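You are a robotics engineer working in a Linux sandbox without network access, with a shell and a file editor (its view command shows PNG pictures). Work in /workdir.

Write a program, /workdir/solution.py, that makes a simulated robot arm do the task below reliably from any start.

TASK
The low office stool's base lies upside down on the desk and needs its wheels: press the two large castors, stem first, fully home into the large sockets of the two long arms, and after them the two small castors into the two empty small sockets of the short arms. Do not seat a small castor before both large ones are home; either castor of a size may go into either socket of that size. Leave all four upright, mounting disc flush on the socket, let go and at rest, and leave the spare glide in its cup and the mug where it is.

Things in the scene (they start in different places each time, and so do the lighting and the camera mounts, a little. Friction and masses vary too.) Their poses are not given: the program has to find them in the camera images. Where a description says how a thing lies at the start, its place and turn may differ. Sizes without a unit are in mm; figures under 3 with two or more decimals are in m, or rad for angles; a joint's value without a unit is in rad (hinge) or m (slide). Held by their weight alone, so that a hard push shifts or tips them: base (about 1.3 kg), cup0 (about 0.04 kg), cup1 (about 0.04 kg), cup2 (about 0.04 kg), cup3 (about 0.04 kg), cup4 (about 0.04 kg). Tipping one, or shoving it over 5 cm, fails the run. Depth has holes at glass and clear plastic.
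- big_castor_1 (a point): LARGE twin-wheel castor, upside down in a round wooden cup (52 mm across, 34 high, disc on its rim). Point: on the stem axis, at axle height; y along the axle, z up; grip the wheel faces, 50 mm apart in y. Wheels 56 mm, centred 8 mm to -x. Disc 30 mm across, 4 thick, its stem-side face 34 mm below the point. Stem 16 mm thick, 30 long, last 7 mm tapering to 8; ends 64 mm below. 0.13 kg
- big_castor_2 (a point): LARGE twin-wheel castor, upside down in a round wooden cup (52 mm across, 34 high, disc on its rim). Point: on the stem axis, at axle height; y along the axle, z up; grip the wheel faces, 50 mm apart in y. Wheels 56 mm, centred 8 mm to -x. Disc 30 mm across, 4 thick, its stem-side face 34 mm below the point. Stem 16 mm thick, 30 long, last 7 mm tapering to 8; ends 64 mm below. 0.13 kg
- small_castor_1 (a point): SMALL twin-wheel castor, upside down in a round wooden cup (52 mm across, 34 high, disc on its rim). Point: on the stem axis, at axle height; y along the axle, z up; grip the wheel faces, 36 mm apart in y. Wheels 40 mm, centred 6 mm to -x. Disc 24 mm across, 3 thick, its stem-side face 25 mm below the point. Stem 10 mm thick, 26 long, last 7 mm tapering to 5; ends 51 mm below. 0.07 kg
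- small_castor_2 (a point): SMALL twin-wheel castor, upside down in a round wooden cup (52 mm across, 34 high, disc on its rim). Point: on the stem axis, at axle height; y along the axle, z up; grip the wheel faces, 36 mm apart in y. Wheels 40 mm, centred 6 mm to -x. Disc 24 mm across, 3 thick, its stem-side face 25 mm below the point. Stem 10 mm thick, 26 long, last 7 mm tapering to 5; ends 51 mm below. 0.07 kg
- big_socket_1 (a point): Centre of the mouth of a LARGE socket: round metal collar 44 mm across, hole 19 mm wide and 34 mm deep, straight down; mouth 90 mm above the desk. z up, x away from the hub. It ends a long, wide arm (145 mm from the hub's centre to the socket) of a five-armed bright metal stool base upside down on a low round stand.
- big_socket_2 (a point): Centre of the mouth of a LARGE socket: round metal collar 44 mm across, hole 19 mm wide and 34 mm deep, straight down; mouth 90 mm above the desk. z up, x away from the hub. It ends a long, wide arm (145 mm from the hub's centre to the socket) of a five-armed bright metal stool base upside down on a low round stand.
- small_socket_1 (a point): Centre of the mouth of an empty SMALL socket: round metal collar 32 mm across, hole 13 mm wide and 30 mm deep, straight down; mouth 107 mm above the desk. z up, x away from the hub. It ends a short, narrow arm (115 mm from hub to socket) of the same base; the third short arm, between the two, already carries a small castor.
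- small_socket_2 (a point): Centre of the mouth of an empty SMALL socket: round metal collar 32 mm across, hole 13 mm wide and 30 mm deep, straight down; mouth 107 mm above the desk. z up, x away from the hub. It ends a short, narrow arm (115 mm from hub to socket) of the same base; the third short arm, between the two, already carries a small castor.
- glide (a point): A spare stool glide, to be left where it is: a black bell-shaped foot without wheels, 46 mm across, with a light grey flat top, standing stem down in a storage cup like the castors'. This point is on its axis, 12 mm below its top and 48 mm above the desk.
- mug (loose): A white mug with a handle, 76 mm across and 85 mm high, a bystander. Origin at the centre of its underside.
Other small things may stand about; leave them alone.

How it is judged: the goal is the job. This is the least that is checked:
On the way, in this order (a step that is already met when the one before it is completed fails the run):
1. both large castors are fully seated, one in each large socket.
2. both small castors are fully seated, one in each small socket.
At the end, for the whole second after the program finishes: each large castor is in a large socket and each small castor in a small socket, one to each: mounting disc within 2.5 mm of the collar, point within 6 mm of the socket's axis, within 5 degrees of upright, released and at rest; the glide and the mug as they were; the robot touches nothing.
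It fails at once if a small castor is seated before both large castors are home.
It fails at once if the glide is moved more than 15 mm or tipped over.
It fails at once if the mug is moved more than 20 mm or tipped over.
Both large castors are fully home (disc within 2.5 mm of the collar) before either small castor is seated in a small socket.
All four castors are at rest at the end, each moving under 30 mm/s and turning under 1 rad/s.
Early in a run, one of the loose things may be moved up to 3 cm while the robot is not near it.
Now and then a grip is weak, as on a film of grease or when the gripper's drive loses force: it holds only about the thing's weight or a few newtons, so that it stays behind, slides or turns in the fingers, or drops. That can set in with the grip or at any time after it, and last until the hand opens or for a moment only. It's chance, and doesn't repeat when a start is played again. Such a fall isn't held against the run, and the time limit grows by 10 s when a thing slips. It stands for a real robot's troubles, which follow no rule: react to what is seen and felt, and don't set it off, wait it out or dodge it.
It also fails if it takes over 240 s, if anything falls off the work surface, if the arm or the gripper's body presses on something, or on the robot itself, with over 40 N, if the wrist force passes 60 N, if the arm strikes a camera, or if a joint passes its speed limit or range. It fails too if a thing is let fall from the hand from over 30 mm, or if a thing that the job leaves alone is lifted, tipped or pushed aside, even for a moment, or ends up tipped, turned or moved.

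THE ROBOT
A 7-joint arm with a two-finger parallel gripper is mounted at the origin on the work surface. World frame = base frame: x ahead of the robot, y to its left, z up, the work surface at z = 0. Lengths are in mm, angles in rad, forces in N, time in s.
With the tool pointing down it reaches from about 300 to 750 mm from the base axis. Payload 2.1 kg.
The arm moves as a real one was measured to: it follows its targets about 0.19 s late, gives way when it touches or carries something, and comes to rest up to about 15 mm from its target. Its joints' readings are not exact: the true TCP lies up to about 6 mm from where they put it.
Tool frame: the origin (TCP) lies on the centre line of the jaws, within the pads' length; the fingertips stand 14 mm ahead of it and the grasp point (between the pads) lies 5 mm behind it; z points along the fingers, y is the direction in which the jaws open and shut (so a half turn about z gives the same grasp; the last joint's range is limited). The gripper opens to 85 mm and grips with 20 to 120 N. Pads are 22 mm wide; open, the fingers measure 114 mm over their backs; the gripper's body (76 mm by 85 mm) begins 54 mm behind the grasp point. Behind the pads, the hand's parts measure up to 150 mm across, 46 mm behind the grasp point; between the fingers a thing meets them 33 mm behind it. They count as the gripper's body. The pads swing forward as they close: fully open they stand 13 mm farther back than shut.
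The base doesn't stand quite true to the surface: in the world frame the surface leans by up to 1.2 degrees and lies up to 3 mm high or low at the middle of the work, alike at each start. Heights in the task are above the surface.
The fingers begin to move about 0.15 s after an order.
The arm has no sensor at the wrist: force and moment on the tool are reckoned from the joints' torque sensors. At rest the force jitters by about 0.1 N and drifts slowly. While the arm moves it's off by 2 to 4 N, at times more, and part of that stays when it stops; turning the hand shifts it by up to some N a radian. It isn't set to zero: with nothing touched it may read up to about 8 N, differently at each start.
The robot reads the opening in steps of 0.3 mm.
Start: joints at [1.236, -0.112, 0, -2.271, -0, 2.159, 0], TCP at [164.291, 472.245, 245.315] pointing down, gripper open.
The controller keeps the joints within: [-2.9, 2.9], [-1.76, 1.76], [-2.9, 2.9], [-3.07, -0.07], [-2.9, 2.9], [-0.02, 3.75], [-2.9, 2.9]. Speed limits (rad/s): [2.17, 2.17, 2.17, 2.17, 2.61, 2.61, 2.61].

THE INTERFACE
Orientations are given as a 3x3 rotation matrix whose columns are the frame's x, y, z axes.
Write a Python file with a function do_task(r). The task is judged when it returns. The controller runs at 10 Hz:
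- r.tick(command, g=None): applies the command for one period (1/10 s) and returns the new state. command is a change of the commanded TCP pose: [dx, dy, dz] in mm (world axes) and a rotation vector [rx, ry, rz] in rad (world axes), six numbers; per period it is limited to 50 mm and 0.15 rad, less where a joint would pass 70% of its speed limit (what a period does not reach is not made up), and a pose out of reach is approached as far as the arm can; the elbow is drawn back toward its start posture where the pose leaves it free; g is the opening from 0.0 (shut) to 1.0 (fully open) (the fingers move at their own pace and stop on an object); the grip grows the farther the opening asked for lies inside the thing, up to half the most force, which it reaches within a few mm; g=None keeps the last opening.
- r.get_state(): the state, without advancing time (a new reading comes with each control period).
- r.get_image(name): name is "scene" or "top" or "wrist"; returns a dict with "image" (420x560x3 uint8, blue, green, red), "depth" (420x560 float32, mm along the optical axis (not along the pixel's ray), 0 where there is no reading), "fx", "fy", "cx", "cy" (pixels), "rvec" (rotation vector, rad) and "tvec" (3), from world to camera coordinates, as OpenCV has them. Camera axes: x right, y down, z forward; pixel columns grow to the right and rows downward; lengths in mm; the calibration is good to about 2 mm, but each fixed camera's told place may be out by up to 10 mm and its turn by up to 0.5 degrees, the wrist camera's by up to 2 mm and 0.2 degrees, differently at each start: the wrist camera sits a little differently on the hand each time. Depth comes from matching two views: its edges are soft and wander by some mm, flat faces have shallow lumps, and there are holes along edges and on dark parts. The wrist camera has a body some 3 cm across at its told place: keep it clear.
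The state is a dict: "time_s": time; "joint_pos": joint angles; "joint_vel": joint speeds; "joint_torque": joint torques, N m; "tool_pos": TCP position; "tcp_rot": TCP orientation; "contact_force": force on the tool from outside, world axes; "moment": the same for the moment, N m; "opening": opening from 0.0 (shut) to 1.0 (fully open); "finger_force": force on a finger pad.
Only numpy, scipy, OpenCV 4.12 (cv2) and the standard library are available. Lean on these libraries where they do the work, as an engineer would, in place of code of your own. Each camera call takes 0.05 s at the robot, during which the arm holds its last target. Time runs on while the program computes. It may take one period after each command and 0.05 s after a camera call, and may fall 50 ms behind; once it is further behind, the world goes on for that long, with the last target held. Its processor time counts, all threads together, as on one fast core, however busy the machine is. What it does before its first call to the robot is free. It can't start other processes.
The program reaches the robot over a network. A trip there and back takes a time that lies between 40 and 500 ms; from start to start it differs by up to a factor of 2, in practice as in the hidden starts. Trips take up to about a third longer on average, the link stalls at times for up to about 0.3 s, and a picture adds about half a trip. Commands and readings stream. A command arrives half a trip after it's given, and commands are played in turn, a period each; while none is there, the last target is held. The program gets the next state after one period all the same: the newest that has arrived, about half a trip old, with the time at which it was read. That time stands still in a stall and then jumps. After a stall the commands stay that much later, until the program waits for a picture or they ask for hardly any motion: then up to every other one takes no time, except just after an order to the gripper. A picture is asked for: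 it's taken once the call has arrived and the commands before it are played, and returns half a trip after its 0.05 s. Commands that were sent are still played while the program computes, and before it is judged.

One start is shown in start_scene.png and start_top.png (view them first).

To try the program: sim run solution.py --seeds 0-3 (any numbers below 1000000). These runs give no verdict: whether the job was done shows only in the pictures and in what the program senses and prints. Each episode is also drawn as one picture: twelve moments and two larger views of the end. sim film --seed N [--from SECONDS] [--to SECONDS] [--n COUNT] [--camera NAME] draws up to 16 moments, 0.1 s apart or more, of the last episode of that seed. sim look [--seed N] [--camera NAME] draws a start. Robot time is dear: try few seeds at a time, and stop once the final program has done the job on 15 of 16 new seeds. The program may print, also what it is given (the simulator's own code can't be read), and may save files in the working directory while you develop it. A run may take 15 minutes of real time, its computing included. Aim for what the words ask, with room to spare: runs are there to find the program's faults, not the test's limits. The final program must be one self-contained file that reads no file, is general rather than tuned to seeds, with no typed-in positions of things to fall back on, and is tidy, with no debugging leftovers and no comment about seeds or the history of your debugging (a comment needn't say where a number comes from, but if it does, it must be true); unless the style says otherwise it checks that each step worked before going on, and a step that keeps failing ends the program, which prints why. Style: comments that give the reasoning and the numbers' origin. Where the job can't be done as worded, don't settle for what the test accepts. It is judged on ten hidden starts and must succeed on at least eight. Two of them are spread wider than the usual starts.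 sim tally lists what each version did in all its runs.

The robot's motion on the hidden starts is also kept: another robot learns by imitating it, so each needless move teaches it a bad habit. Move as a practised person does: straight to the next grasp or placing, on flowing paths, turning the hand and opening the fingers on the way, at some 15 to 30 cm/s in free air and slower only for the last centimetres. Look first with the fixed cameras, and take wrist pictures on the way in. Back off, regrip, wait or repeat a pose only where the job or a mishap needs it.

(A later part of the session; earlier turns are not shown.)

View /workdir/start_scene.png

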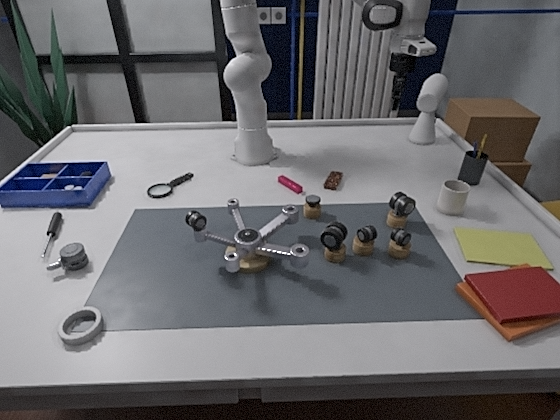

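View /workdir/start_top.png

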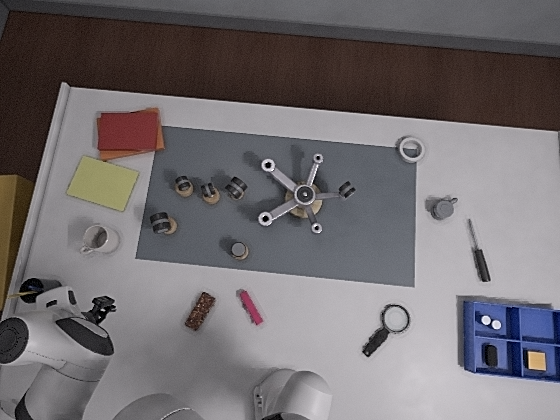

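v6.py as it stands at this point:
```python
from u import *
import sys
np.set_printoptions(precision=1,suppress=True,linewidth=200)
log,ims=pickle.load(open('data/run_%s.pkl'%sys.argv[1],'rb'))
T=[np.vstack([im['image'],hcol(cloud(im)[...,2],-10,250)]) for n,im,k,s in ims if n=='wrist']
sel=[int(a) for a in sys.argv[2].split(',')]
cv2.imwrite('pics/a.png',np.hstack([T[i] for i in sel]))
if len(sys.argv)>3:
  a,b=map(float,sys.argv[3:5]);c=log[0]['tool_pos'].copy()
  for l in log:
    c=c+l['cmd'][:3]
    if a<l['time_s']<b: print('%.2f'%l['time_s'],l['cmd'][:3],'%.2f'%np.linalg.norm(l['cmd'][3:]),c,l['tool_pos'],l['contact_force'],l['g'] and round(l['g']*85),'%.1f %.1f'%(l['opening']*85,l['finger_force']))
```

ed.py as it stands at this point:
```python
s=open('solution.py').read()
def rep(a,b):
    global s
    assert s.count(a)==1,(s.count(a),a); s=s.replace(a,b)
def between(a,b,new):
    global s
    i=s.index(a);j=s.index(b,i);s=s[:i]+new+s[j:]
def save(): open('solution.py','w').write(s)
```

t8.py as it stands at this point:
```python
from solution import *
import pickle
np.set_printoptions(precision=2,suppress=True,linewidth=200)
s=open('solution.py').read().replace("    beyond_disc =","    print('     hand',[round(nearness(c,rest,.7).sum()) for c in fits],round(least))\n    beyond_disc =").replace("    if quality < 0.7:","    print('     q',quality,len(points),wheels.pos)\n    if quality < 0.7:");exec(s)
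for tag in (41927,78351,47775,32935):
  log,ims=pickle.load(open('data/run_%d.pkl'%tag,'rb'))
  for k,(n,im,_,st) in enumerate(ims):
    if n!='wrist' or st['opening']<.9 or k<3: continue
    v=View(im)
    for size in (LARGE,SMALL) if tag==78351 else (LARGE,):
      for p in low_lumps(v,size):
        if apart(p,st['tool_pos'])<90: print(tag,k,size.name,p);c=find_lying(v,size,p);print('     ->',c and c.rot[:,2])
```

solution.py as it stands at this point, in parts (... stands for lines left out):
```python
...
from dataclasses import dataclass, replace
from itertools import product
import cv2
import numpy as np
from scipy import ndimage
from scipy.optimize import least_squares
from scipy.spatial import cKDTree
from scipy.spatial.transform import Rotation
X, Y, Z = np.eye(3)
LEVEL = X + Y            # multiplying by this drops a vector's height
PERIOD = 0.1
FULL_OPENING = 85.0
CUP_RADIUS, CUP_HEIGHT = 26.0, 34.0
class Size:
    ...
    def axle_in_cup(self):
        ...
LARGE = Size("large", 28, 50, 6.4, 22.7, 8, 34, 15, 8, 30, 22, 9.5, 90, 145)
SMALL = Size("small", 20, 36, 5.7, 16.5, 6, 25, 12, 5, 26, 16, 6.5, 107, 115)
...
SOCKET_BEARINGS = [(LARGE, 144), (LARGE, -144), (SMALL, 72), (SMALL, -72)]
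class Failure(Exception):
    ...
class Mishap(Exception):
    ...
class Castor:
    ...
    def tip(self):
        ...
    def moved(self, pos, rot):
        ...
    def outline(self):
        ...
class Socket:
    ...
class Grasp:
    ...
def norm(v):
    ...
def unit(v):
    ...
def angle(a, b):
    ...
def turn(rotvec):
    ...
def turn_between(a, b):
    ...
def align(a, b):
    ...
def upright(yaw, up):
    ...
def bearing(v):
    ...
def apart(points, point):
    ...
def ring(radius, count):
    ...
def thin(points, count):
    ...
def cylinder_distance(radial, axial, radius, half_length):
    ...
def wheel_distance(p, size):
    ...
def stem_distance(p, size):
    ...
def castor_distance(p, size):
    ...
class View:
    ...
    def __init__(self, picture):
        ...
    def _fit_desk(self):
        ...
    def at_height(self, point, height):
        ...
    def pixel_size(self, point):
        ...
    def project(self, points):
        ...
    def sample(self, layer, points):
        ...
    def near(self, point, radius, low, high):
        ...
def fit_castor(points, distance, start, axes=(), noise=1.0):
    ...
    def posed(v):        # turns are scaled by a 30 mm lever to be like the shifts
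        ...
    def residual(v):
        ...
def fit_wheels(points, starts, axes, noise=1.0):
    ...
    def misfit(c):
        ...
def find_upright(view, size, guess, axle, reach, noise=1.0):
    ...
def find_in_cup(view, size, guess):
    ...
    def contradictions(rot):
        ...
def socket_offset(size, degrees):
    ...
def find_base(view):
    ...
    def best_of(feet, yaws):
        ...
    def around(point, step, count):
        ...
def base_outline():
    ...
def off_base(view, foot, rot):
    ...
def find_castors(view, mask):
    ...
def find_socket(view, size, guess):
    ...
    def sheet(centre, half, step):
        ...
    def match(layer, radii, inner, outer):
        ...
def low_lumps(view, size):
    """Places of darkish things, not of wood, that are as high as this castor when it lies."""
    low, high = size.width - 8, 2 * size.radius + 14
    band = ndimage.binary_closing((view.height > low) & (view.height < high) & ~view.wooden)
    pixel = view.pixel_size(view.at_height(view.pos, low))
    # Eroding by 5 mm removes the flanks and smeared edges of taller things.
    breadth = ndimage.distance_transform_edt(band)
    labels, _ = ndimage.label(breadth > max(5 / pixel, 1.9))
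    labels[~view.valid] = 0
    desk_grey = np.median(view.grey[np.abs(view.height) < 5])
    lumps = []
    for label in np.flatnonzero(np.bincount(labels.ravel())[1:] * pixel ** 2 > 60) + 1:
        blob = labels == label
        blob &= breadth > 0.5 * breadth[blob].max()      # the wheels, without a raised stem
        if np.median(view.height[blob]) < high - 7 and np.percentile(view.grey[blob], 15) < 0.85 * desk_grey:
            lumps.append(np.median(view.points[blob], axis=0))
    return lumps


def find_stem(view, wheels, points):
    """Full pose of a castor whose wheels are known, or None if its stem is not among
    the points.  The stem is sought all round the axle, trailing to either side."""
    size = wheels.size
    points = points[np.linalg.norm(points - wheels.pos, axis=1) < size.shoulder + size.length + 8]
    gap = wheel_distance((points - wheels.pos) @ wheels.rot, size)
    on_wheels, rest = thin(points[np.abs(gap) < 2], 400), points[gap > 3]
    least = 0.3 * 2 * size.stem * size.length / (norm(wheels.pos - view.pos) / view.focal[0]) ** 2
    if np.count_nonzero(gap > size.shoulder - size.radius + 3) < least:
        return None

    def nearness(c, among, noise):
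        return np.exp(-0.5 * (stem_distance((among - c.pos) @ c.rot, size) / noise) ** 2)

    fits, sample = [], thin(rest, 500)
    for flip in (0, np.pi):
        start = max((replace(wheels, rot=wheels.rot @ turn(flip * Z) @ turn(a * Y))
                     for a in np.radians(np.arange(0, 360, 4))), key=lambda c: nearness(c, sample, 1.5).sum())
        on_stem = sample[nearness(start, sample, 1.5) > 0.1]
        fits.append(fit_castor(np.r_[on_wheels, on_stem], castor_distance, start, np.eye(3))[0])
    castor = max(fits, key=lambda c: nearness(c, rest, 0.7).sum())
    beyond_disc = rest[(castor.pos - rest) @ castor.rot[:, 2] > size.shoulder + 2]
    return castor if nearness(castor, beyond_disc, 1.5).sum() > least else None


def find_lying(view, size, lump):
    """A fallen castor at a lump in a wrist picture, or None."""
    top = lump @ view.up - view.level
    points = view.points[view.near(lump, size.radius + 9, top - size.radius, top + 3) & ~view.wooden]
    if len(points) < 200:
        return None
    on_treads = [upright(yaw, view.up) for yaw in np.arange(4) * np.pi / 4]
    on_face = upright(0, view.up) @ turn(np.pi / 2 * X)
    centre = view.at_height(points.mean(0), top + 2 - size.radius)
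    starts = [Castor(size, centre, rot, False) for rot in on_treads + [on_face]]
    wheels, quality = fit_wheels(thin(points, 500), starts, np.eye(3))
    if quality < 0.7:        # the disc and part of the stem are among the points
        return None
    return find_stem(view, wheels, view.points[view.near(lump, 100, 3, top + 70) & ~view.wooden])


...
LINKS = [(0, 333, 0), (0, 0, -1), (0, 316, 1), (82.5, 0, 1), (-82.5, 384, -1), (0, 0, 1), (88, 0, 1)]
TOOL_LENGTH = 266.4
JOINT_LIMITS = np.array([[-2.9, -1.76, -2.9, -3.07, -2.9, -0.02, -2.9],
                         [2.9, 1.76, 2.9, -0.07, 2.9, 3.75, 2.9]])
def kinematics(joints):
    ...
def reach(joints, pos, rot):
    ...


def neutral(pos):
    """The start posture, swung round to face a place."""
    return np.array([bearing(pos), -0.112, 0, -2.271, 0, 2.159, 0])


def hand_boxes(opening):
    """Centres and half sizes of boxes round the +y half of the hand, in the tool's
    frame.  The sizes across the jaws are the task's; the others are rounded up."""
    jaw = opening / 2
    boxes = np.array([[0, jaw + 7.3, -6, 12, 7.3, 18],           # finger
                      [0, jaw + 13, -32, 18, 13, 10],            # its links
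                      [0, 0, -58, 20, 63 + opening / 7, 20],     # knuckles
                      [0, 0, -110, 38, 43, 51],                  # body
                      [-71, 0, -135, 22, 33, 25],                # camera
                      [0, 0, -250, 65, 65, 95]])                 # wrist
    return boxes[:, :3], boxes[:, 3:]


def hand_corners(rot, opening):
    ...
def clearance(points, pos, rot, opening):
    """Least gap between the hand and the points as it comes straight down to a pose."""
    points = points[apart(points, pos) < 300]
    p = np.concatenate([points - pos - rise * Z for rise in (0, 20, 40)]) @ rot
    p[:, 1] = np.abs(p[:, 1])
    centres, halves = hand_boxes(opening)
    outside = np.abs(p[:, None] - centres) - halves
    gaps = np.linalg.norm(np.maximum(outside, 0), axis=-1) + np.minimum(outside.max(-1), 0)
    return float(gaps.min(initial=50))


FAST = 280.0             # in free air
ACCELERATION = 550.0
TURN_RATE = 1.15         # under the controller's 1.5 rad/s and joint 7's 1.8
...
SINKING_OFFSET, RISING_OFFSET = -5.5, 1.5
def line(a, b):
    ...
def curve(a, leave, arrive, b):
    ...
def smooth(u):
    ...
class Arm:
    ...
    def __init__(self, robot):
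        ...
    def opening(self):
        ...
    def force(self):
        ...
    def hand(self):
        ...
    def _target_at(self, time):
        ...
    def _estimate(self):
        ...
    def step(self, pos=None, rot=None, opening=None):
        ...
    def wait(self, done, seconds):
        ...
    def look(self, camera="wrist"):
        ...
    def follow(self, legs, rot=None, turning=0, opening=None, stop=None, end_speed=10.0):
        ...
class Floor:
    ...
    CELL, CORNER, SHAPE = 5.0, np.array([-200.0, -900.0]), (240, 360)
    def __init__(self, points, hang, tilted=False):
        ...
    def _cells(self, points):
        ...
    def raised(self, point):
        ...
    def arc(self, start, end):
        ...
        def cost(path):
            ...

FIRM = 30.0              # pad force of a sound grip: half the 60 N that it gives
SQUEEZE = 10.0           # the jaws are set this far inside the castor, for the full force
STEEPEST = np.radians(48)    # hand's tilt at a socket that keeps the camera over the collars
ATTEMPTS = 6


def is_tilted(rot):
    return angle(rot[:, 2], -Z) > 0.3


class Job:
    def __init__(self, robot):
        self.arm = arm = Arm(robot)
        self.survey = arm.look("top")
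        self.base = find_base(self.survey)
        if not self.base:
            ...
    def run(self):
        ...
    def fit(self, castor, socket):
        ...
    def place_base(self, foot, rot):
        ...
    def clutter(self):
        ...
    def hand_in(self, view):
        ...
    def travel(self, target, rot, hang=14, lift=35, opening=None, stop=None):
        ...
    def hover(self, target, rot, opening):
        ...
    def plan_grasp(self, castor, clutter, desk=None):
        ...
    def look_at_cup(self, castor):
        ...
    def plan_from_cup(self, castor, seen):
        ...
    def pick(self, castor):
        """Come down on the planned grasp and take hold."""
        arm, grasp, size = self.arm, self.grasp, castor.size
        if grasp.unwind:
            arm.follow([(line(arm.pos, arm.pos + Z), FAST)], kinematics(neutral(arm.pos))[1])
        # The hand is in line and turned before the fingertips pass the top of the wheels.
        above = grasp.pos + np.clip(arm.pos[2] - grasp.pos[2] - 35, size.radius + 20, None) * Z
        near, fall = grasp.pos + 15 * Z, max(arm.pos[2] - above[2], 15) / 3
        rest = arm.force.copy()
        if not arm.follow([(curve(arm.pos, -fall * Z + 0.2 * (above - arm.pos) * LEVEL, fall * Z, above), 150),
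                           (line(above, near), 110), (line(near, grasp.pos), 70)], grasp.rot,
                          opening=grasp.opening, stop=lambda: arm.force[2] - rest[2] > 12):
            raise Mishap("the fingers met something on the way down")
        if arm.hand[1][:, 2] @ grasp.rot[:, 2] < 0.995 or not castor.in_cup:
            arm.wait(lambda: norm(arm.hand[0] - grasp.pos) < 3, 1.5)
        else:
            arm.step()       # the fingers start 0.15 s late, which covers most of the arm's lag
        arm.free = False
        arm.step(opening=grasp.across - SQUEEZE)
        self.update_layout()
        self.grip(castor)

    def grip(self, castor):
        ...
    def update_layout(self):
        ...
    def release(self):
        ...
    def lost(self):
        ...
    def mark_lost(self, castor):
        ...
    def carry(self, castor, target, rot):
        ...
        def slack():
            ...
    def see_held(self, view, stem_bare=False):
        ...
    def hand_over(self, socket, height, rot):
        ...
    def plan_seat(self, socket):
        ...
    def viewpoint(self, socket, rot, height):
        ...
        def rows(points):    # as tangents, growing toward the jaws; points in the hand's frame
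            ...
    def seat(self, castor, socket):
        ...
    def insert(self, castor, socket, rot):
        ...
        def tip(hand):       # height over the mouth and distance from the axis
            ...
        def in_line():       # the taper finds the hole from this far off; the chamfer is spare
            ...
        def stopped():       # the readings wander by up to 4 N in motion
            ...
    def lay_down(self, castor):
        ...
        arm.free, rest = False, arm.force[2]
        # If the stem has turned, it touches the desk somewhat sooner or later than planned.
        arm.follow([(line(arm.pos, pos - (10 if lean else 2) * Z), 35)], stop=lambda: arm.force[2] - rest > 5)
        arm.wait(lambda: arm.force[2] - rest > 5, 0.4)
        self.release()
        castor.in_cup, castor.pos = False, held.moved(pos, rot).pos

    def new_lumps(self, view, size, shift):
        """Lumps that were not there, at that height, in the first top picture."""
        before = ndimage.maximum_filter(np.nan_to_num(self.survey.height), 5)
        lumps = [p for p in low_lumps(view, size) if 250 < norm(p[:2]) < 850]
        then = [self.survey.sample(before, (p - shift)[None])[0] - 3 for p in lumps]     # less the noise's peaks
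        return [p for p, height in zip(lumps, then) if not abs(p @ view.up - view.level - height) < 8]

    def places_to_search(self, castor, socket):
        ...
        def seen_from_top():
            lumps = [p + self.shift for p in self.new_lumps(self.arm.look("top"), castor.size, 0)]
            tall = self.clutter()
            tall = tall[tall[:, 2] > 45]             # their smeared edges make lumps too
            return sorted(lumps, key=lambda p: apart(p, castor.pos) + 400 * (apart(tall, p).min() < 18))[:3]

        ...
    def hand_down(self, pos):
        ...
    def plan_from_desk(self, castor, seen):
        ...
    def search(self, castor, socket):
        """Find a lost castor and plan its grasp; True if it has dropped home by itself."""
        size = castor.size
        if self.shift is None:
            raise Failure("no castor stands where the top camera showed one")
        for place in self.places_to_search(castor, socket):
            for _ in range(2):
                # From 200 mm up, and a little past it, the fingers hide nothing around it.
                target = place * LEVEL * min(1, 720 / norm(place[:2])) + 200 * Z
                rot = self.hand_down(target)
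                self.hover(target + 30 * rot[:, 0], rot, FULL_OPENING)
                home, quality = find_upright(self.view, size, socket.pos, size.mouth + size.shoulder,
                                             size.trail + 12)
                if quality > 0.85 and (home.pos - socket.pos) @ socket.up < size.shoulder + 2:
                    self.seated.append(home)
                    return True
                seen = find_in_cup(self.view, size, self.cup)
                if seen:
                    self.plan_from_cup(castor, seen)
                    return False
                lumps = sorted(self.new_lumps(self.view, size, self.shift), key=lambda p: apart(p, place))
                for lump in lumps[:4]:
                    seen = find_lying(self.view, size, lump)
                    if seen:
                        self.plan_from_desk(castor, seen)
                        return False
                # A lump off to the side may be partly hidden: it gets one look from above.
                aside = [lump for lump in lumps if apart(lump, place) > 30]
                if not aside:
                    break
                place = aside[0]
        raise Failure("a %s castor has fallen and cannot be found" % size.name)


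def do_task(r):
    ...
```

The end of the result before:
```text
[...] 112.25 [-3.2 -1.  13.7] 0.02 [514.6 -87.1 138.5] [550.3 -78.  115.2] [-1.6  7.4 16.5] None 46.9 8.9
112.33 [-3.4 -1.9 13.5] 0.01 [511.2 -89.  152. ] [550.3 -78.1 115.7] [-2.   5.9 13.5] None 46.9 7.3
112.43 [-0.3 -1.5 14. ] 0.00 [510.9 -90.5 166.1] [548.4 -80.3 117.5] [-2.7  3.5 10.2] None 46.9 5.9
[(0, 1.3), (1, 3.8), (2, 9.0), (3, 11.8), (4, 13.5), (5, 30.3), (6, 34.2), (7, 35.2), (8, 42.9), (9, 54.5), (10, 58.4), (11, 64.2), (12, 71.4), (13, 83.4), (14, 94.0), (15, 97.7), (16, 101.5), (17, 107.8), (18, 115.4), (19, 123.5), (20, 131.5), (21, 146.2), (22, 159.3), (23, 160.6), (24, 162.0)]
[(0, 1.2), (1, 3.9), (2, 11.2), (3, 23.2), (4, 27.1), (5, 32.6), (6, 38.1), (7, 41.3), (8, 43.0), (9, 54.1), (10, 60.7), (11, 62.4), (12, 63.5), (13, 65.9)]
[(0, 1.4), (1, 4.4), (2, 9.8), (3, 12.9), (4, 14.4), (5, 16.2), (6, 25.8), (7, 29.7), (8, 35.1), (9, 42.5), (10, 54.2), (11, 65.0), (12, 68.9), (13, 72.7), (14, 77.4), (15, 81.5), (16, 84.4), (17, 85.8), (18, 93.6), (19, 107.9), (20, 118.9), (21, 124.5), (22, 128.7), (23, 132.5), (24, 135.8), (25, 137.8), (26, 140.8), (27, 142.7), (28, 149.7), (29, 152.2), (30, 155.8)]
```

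```bash
cd /workdir && python v6.py 41927 9,10,13; cp pics/a.png pics/b.png; python v6.py 32935 24,25,28
```

View /workdir/pics/b.png

View /workdir/pics/film_65_7.png

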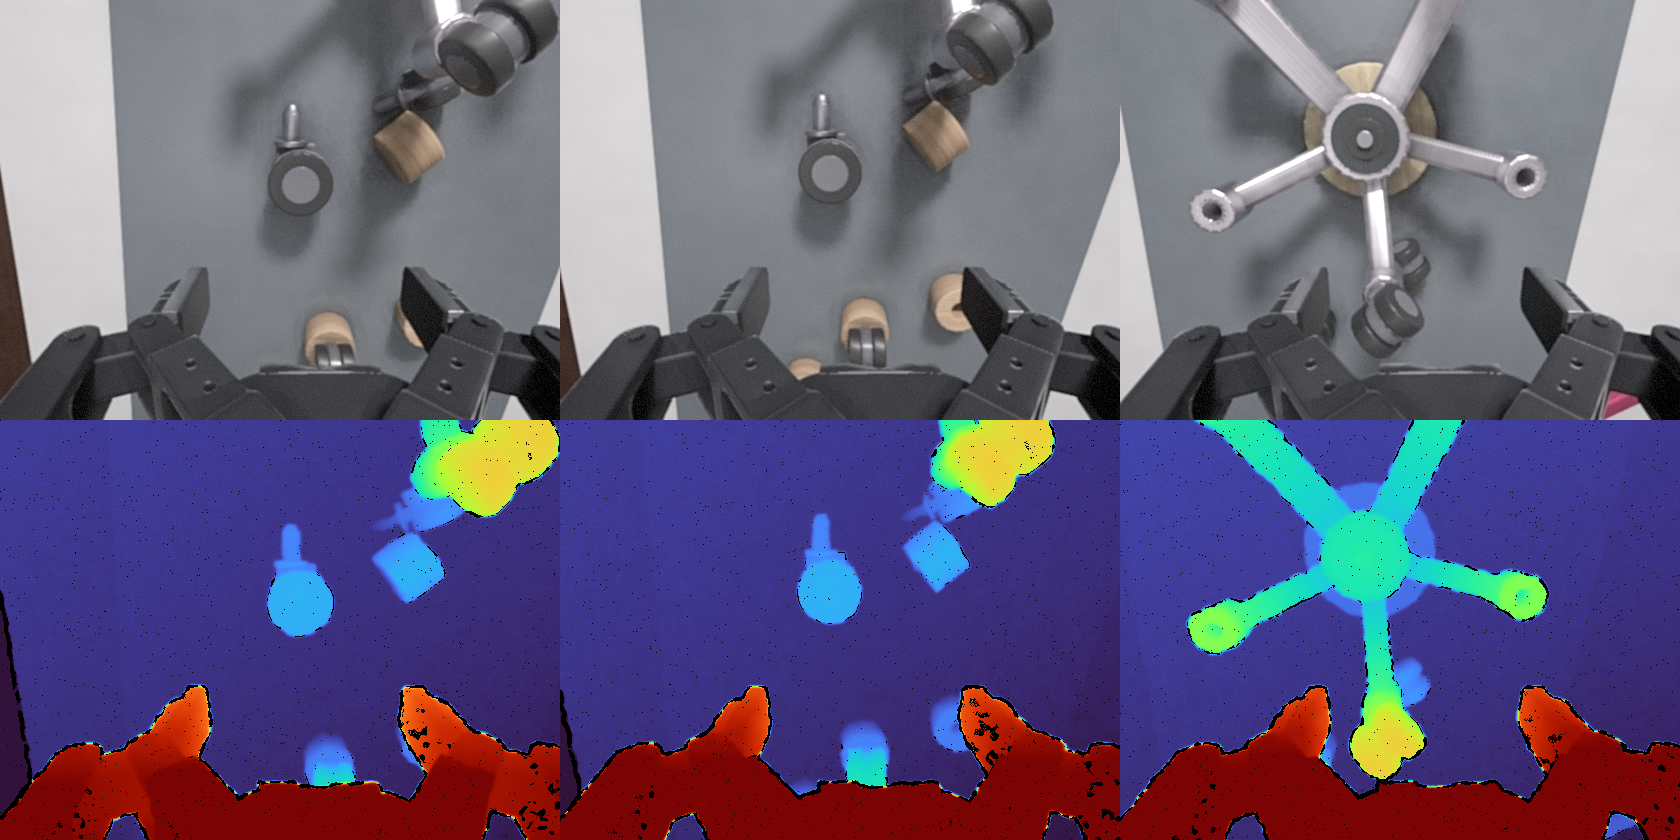

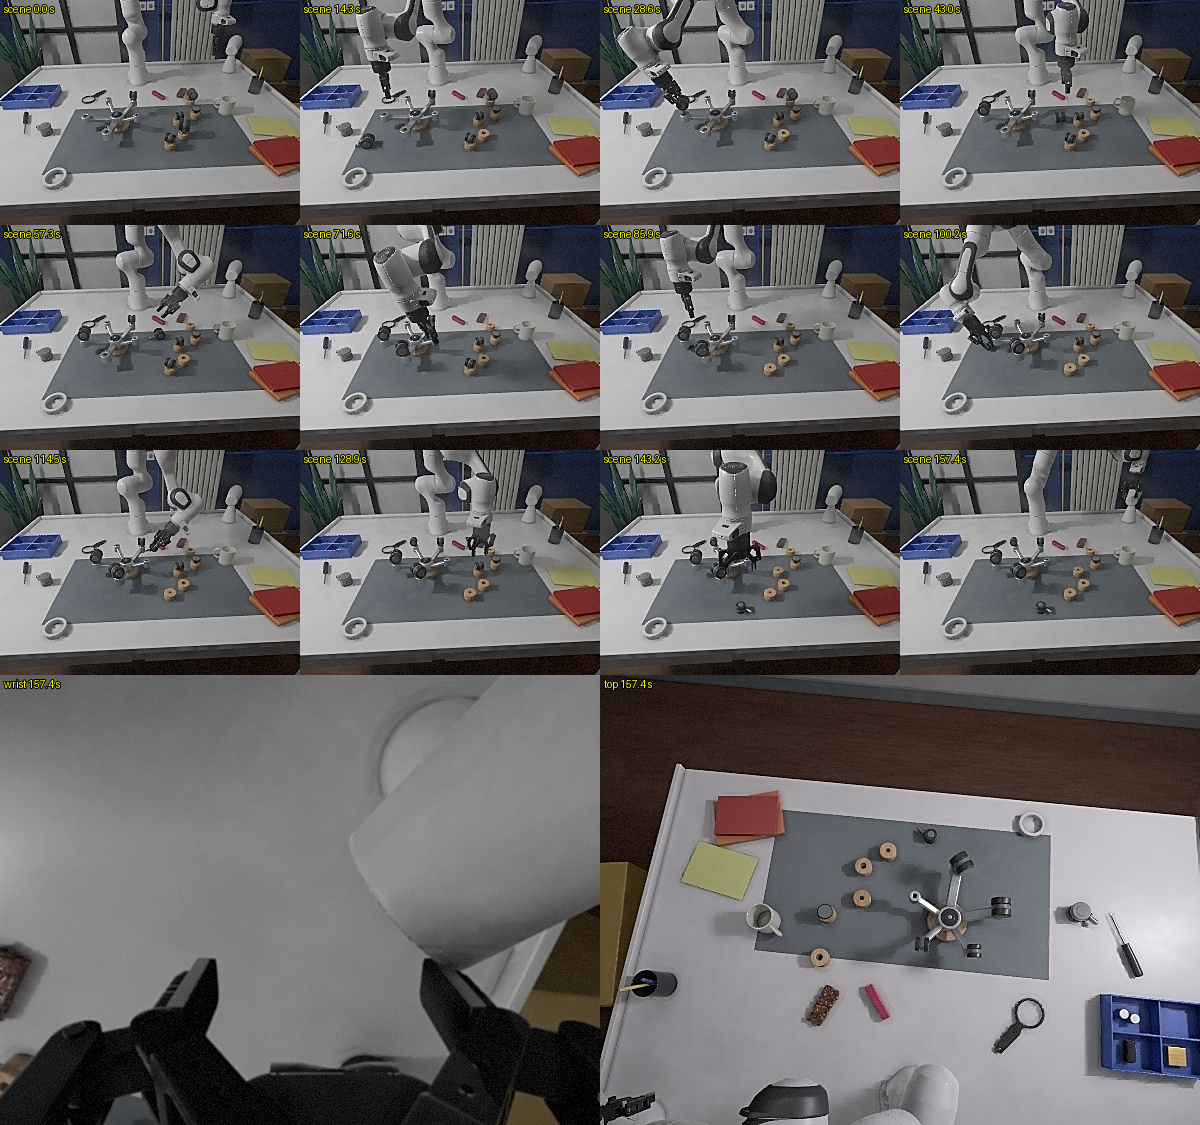

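```bash
cd /workdir && cat > t8.py <<'E'
from solution import *
import pickle
np.set_printoptions(precision=2,suppress=True,linewidth=200)
s=open('solution.py').read().replace("    beyond_disc =","    print('     hand',[round(nearness(c,rest,.7).sum()) for c in fits],round(least))\n    beyond_disc =").replace("    if quality < 0.7:","    print('     q',quality,len(points),wheels.pos)\n    if quality < 0.7:");exec(s)
for tag,size,ks in ((41927,LARGE,(9,10)),(32935,SMALL,range(23,31))):
  log,ims=pickle.load(open('data/run_%d.pkl'%tag,'rb'))
  sv=View(ims[0][1]);before = ndimage.maximum_filter(np.nan_to_num(sv.height), 5)
  W=[a for a in ims if a[0]=='wrist']
  for k in ks:
    v=View(W[k][1]);print(tag,k,W[k][3]['tool_pos'])
    for p in low_lumps(v,size):
        print('  ',p,sv.sample(before,(p-[7,0,8])[None]));c=find_lying(v,size,p);print('     ->',c and c.rot[:,2])
E
python t8.py; python v6.py 32935 26,27,29
```

View /workdir/pics/a.png

```text
41927 9 [634.52  81.09 198.17]
   [587.3  209.15  60.45] [76.4]
     q 0.6534446764091858 479 [583.76 194.91  35.17]
     -> None
41927 10 [627.99  89.73 194.07]
   [587.04 209.68  61.09] [76.43]
     q 0.8381642512077294 414 [589.12 188.19  54.24]
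     hand [49, 55] 141
     -> None
32935 23 [551.79  37.63 229.9 ]
32935 24 [493.4  291.94 197.71]
   [461.46 513.77  39.46] [72.45]
     q 0.8 815 [447.93 502.6   20.88]
     hand [80, 116] 53
     -> None
32935 25 [487.2  519.83 196.07]
32935 26 [580.65  41.34 201.54]
   [754.64  17.86  42.85] [4.07]
     q 0.894 1106 [762.5   15.8   24.96]
     hand [54, 73] 54
     -> None
32935 27 [748.57  23.45 192.78]
32935 28 [745.18  18.98 195.56]
32935 29 [503.98 290.38 194.97]
32935 30 [-29.22 647.33 212.3 ]
```

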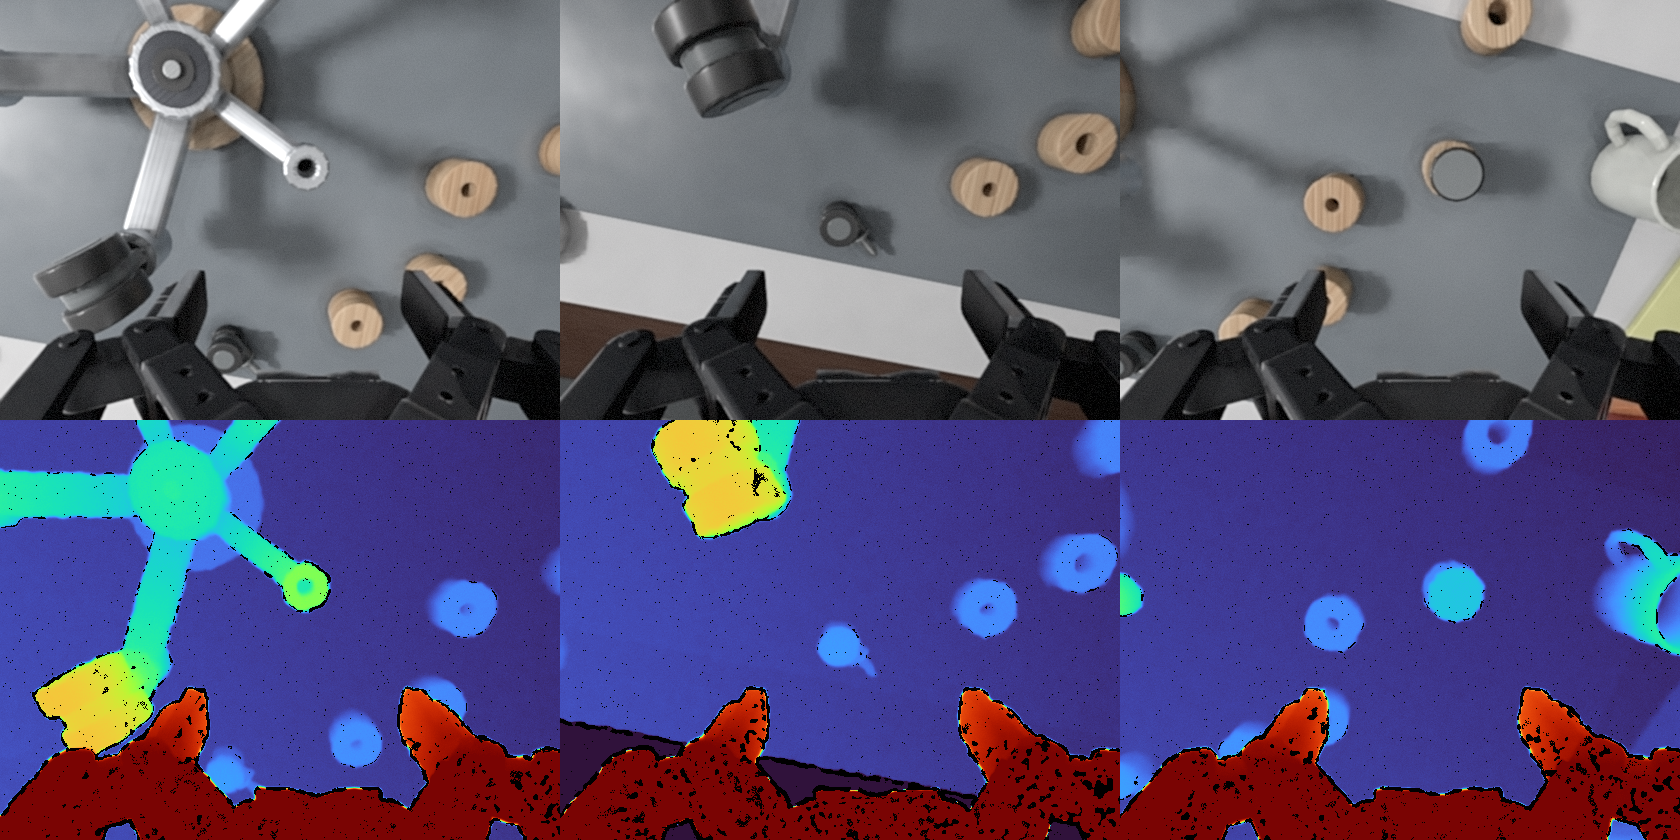

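```bash
cd /workdir && cat > e5.py <<'E'
from ed import *
between('''        blob &= breadth''','''    return lumps
''','''        core = blob & (breadth > 0.5 * breadth[blob].max())      # the wheels, without a raised stem
        if np.median(view.height[core]) < high - 7 and np.percentile(view.grey[blob], 15) < 0.85 * desk_grey:
            lumps.append(np.median(view.points[core], axis=0))
''')
rep('''    p = np.concatenate([points - pos - rise * Z for rise in (0, 20, 40)]) @ rot
''','''    # An upright hand widens upward, so only a tilted one sweeps new ground higher up.
    p = np.concatenate([points - pos - rise * Z for rise in range(0, 141 if is_tilted(rot) else 41, 20)]) @ rot
''')
rep('''def is_tilted(rot):
    return angle(rot[:, 2], -Z) > 0.3


''','')
rep('''def hand_boxes(opening):''','''def is_tilted(rot):
    return angle(rot[:, 2], -Z) > 0.3


def hand_boxes(opening):''')
rep('''                           (line(above, near), 110), (line(near, grasp.pos), 70)], grasp.rot,
''','''                           (line(above, near), speed), (line(near, grasp.pos), 70)], grasp.rot,
''')
rep('''        rest = arm.force.copy()
        if not arm.follow([(curve''','''        # Round a fallen castor the room may be tight, and a knock is felt about a lag late.
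        rest, speed = arm.force.copy(), 110 if castor.in_cup else 70
        if not arm.follow([(curve''')
rep('''    def new_lumps(self, view, size, shift):
        """Lumps that were not there, at that height, in the first top picture."""''','''    def new_lumps(self, view, castor, shift):
        """Lumps within rolling distance of where the castor was lost that were not
        there, at that height, in the first top picture."""''')
rep('''        lumps = [p for p in low_lumps(view, size) if 250 < norm(p[:2]) < 850]''','''        lumps = [p for p in low_lumps(view, castor.size) if 250 < norm(p[:2]) < 850 and apart(p, castor.pos) < 350]''')
rep('''self.new_lumps(self.arm.look("top"), castor.size, 0)''','''self.new_lumps(self.arm.look("top"), castor, 0)''')
rep('''self.new_lumps(self.view, size, self.shift)''','''self.new_lumps(self.view, castor, self.shift)''')
rep('''            for _ in range(2):
                # From 200''','''            for _ in range(2):
                # From 200''')
save()
E
python e5.py; python t8.py; cat > t11.py <<'E'
from solution import *
import time
p=np.random.rand(6000,3)*200
t=time.time();clearance(p,np.zeros(3),turn(2.5*Y),60);print(time.time()-t)
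E
python t11.py
```

```text
41927 9 [634.52  81.09 198.17]
   [636.02  53.74  51.41] [1.57]
     q 0.9 3526 [639.68  50.29  25.93]
     hand [273, 292] 177
     -> [-0.05  1.    0.  ]
   [587.3  209.15  60.45] [76.4]
     q 0.6534446764091858 479 [583.76 194.91  35.17]
     -> None
41927 10 [627.99  89.73 194.07]
   [635.69  54.21  51.66] [1.82]
     q 0.884 3366 [640.45  51.12  26.24]
     hand [265, 266] 166
     -> [-0.05  1.    0.  ]
   [587.04 209.68  61.09] [76.43]
     q 0.8381642512077294 414 [589.12 188.19  54.24]
     hand [49, 55] 141
     -> None
32935 23 [551.79  37.63 229.9 ]
32935 24 [493.4  291.94 197.71]
   [461.46 513.77  39.46] [72.45]
     q 0.8 815 [447.93 502.6   20.88]
     hand [80, 116] 53
     -> None
32935 25 [487.2  519.83 196.07]
32935 26 [580.65  41.34 201.54]
   [754.64  17.86  42.85] [4.07]
     q 0.894 1106 [762.5   15.8   24.96]
     hand [54, 73] 54
     -> None
32935 27 [748.57  23.45 192.78]
   [759.58  14.99  41.64] [3.65]
     q 0.886 1331 [761.66  18.16  23.01]
     hand [96, 106] 78
     -> [-0.65 -0.76  0.03]
32935 28 [745.18  18.98 195.56]
   [760.16  14.3   41.55] [3.65]
     q 0.912 1351 [762.7   16.17  23.02]
     hand [83, 118] 80
     -> [-0.61 -0.79  0.02]
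32935 29 [503.98 290.38 194.97]
32935 30 [-29.22 647.33 212.3 ]
0.025480270385742188
```

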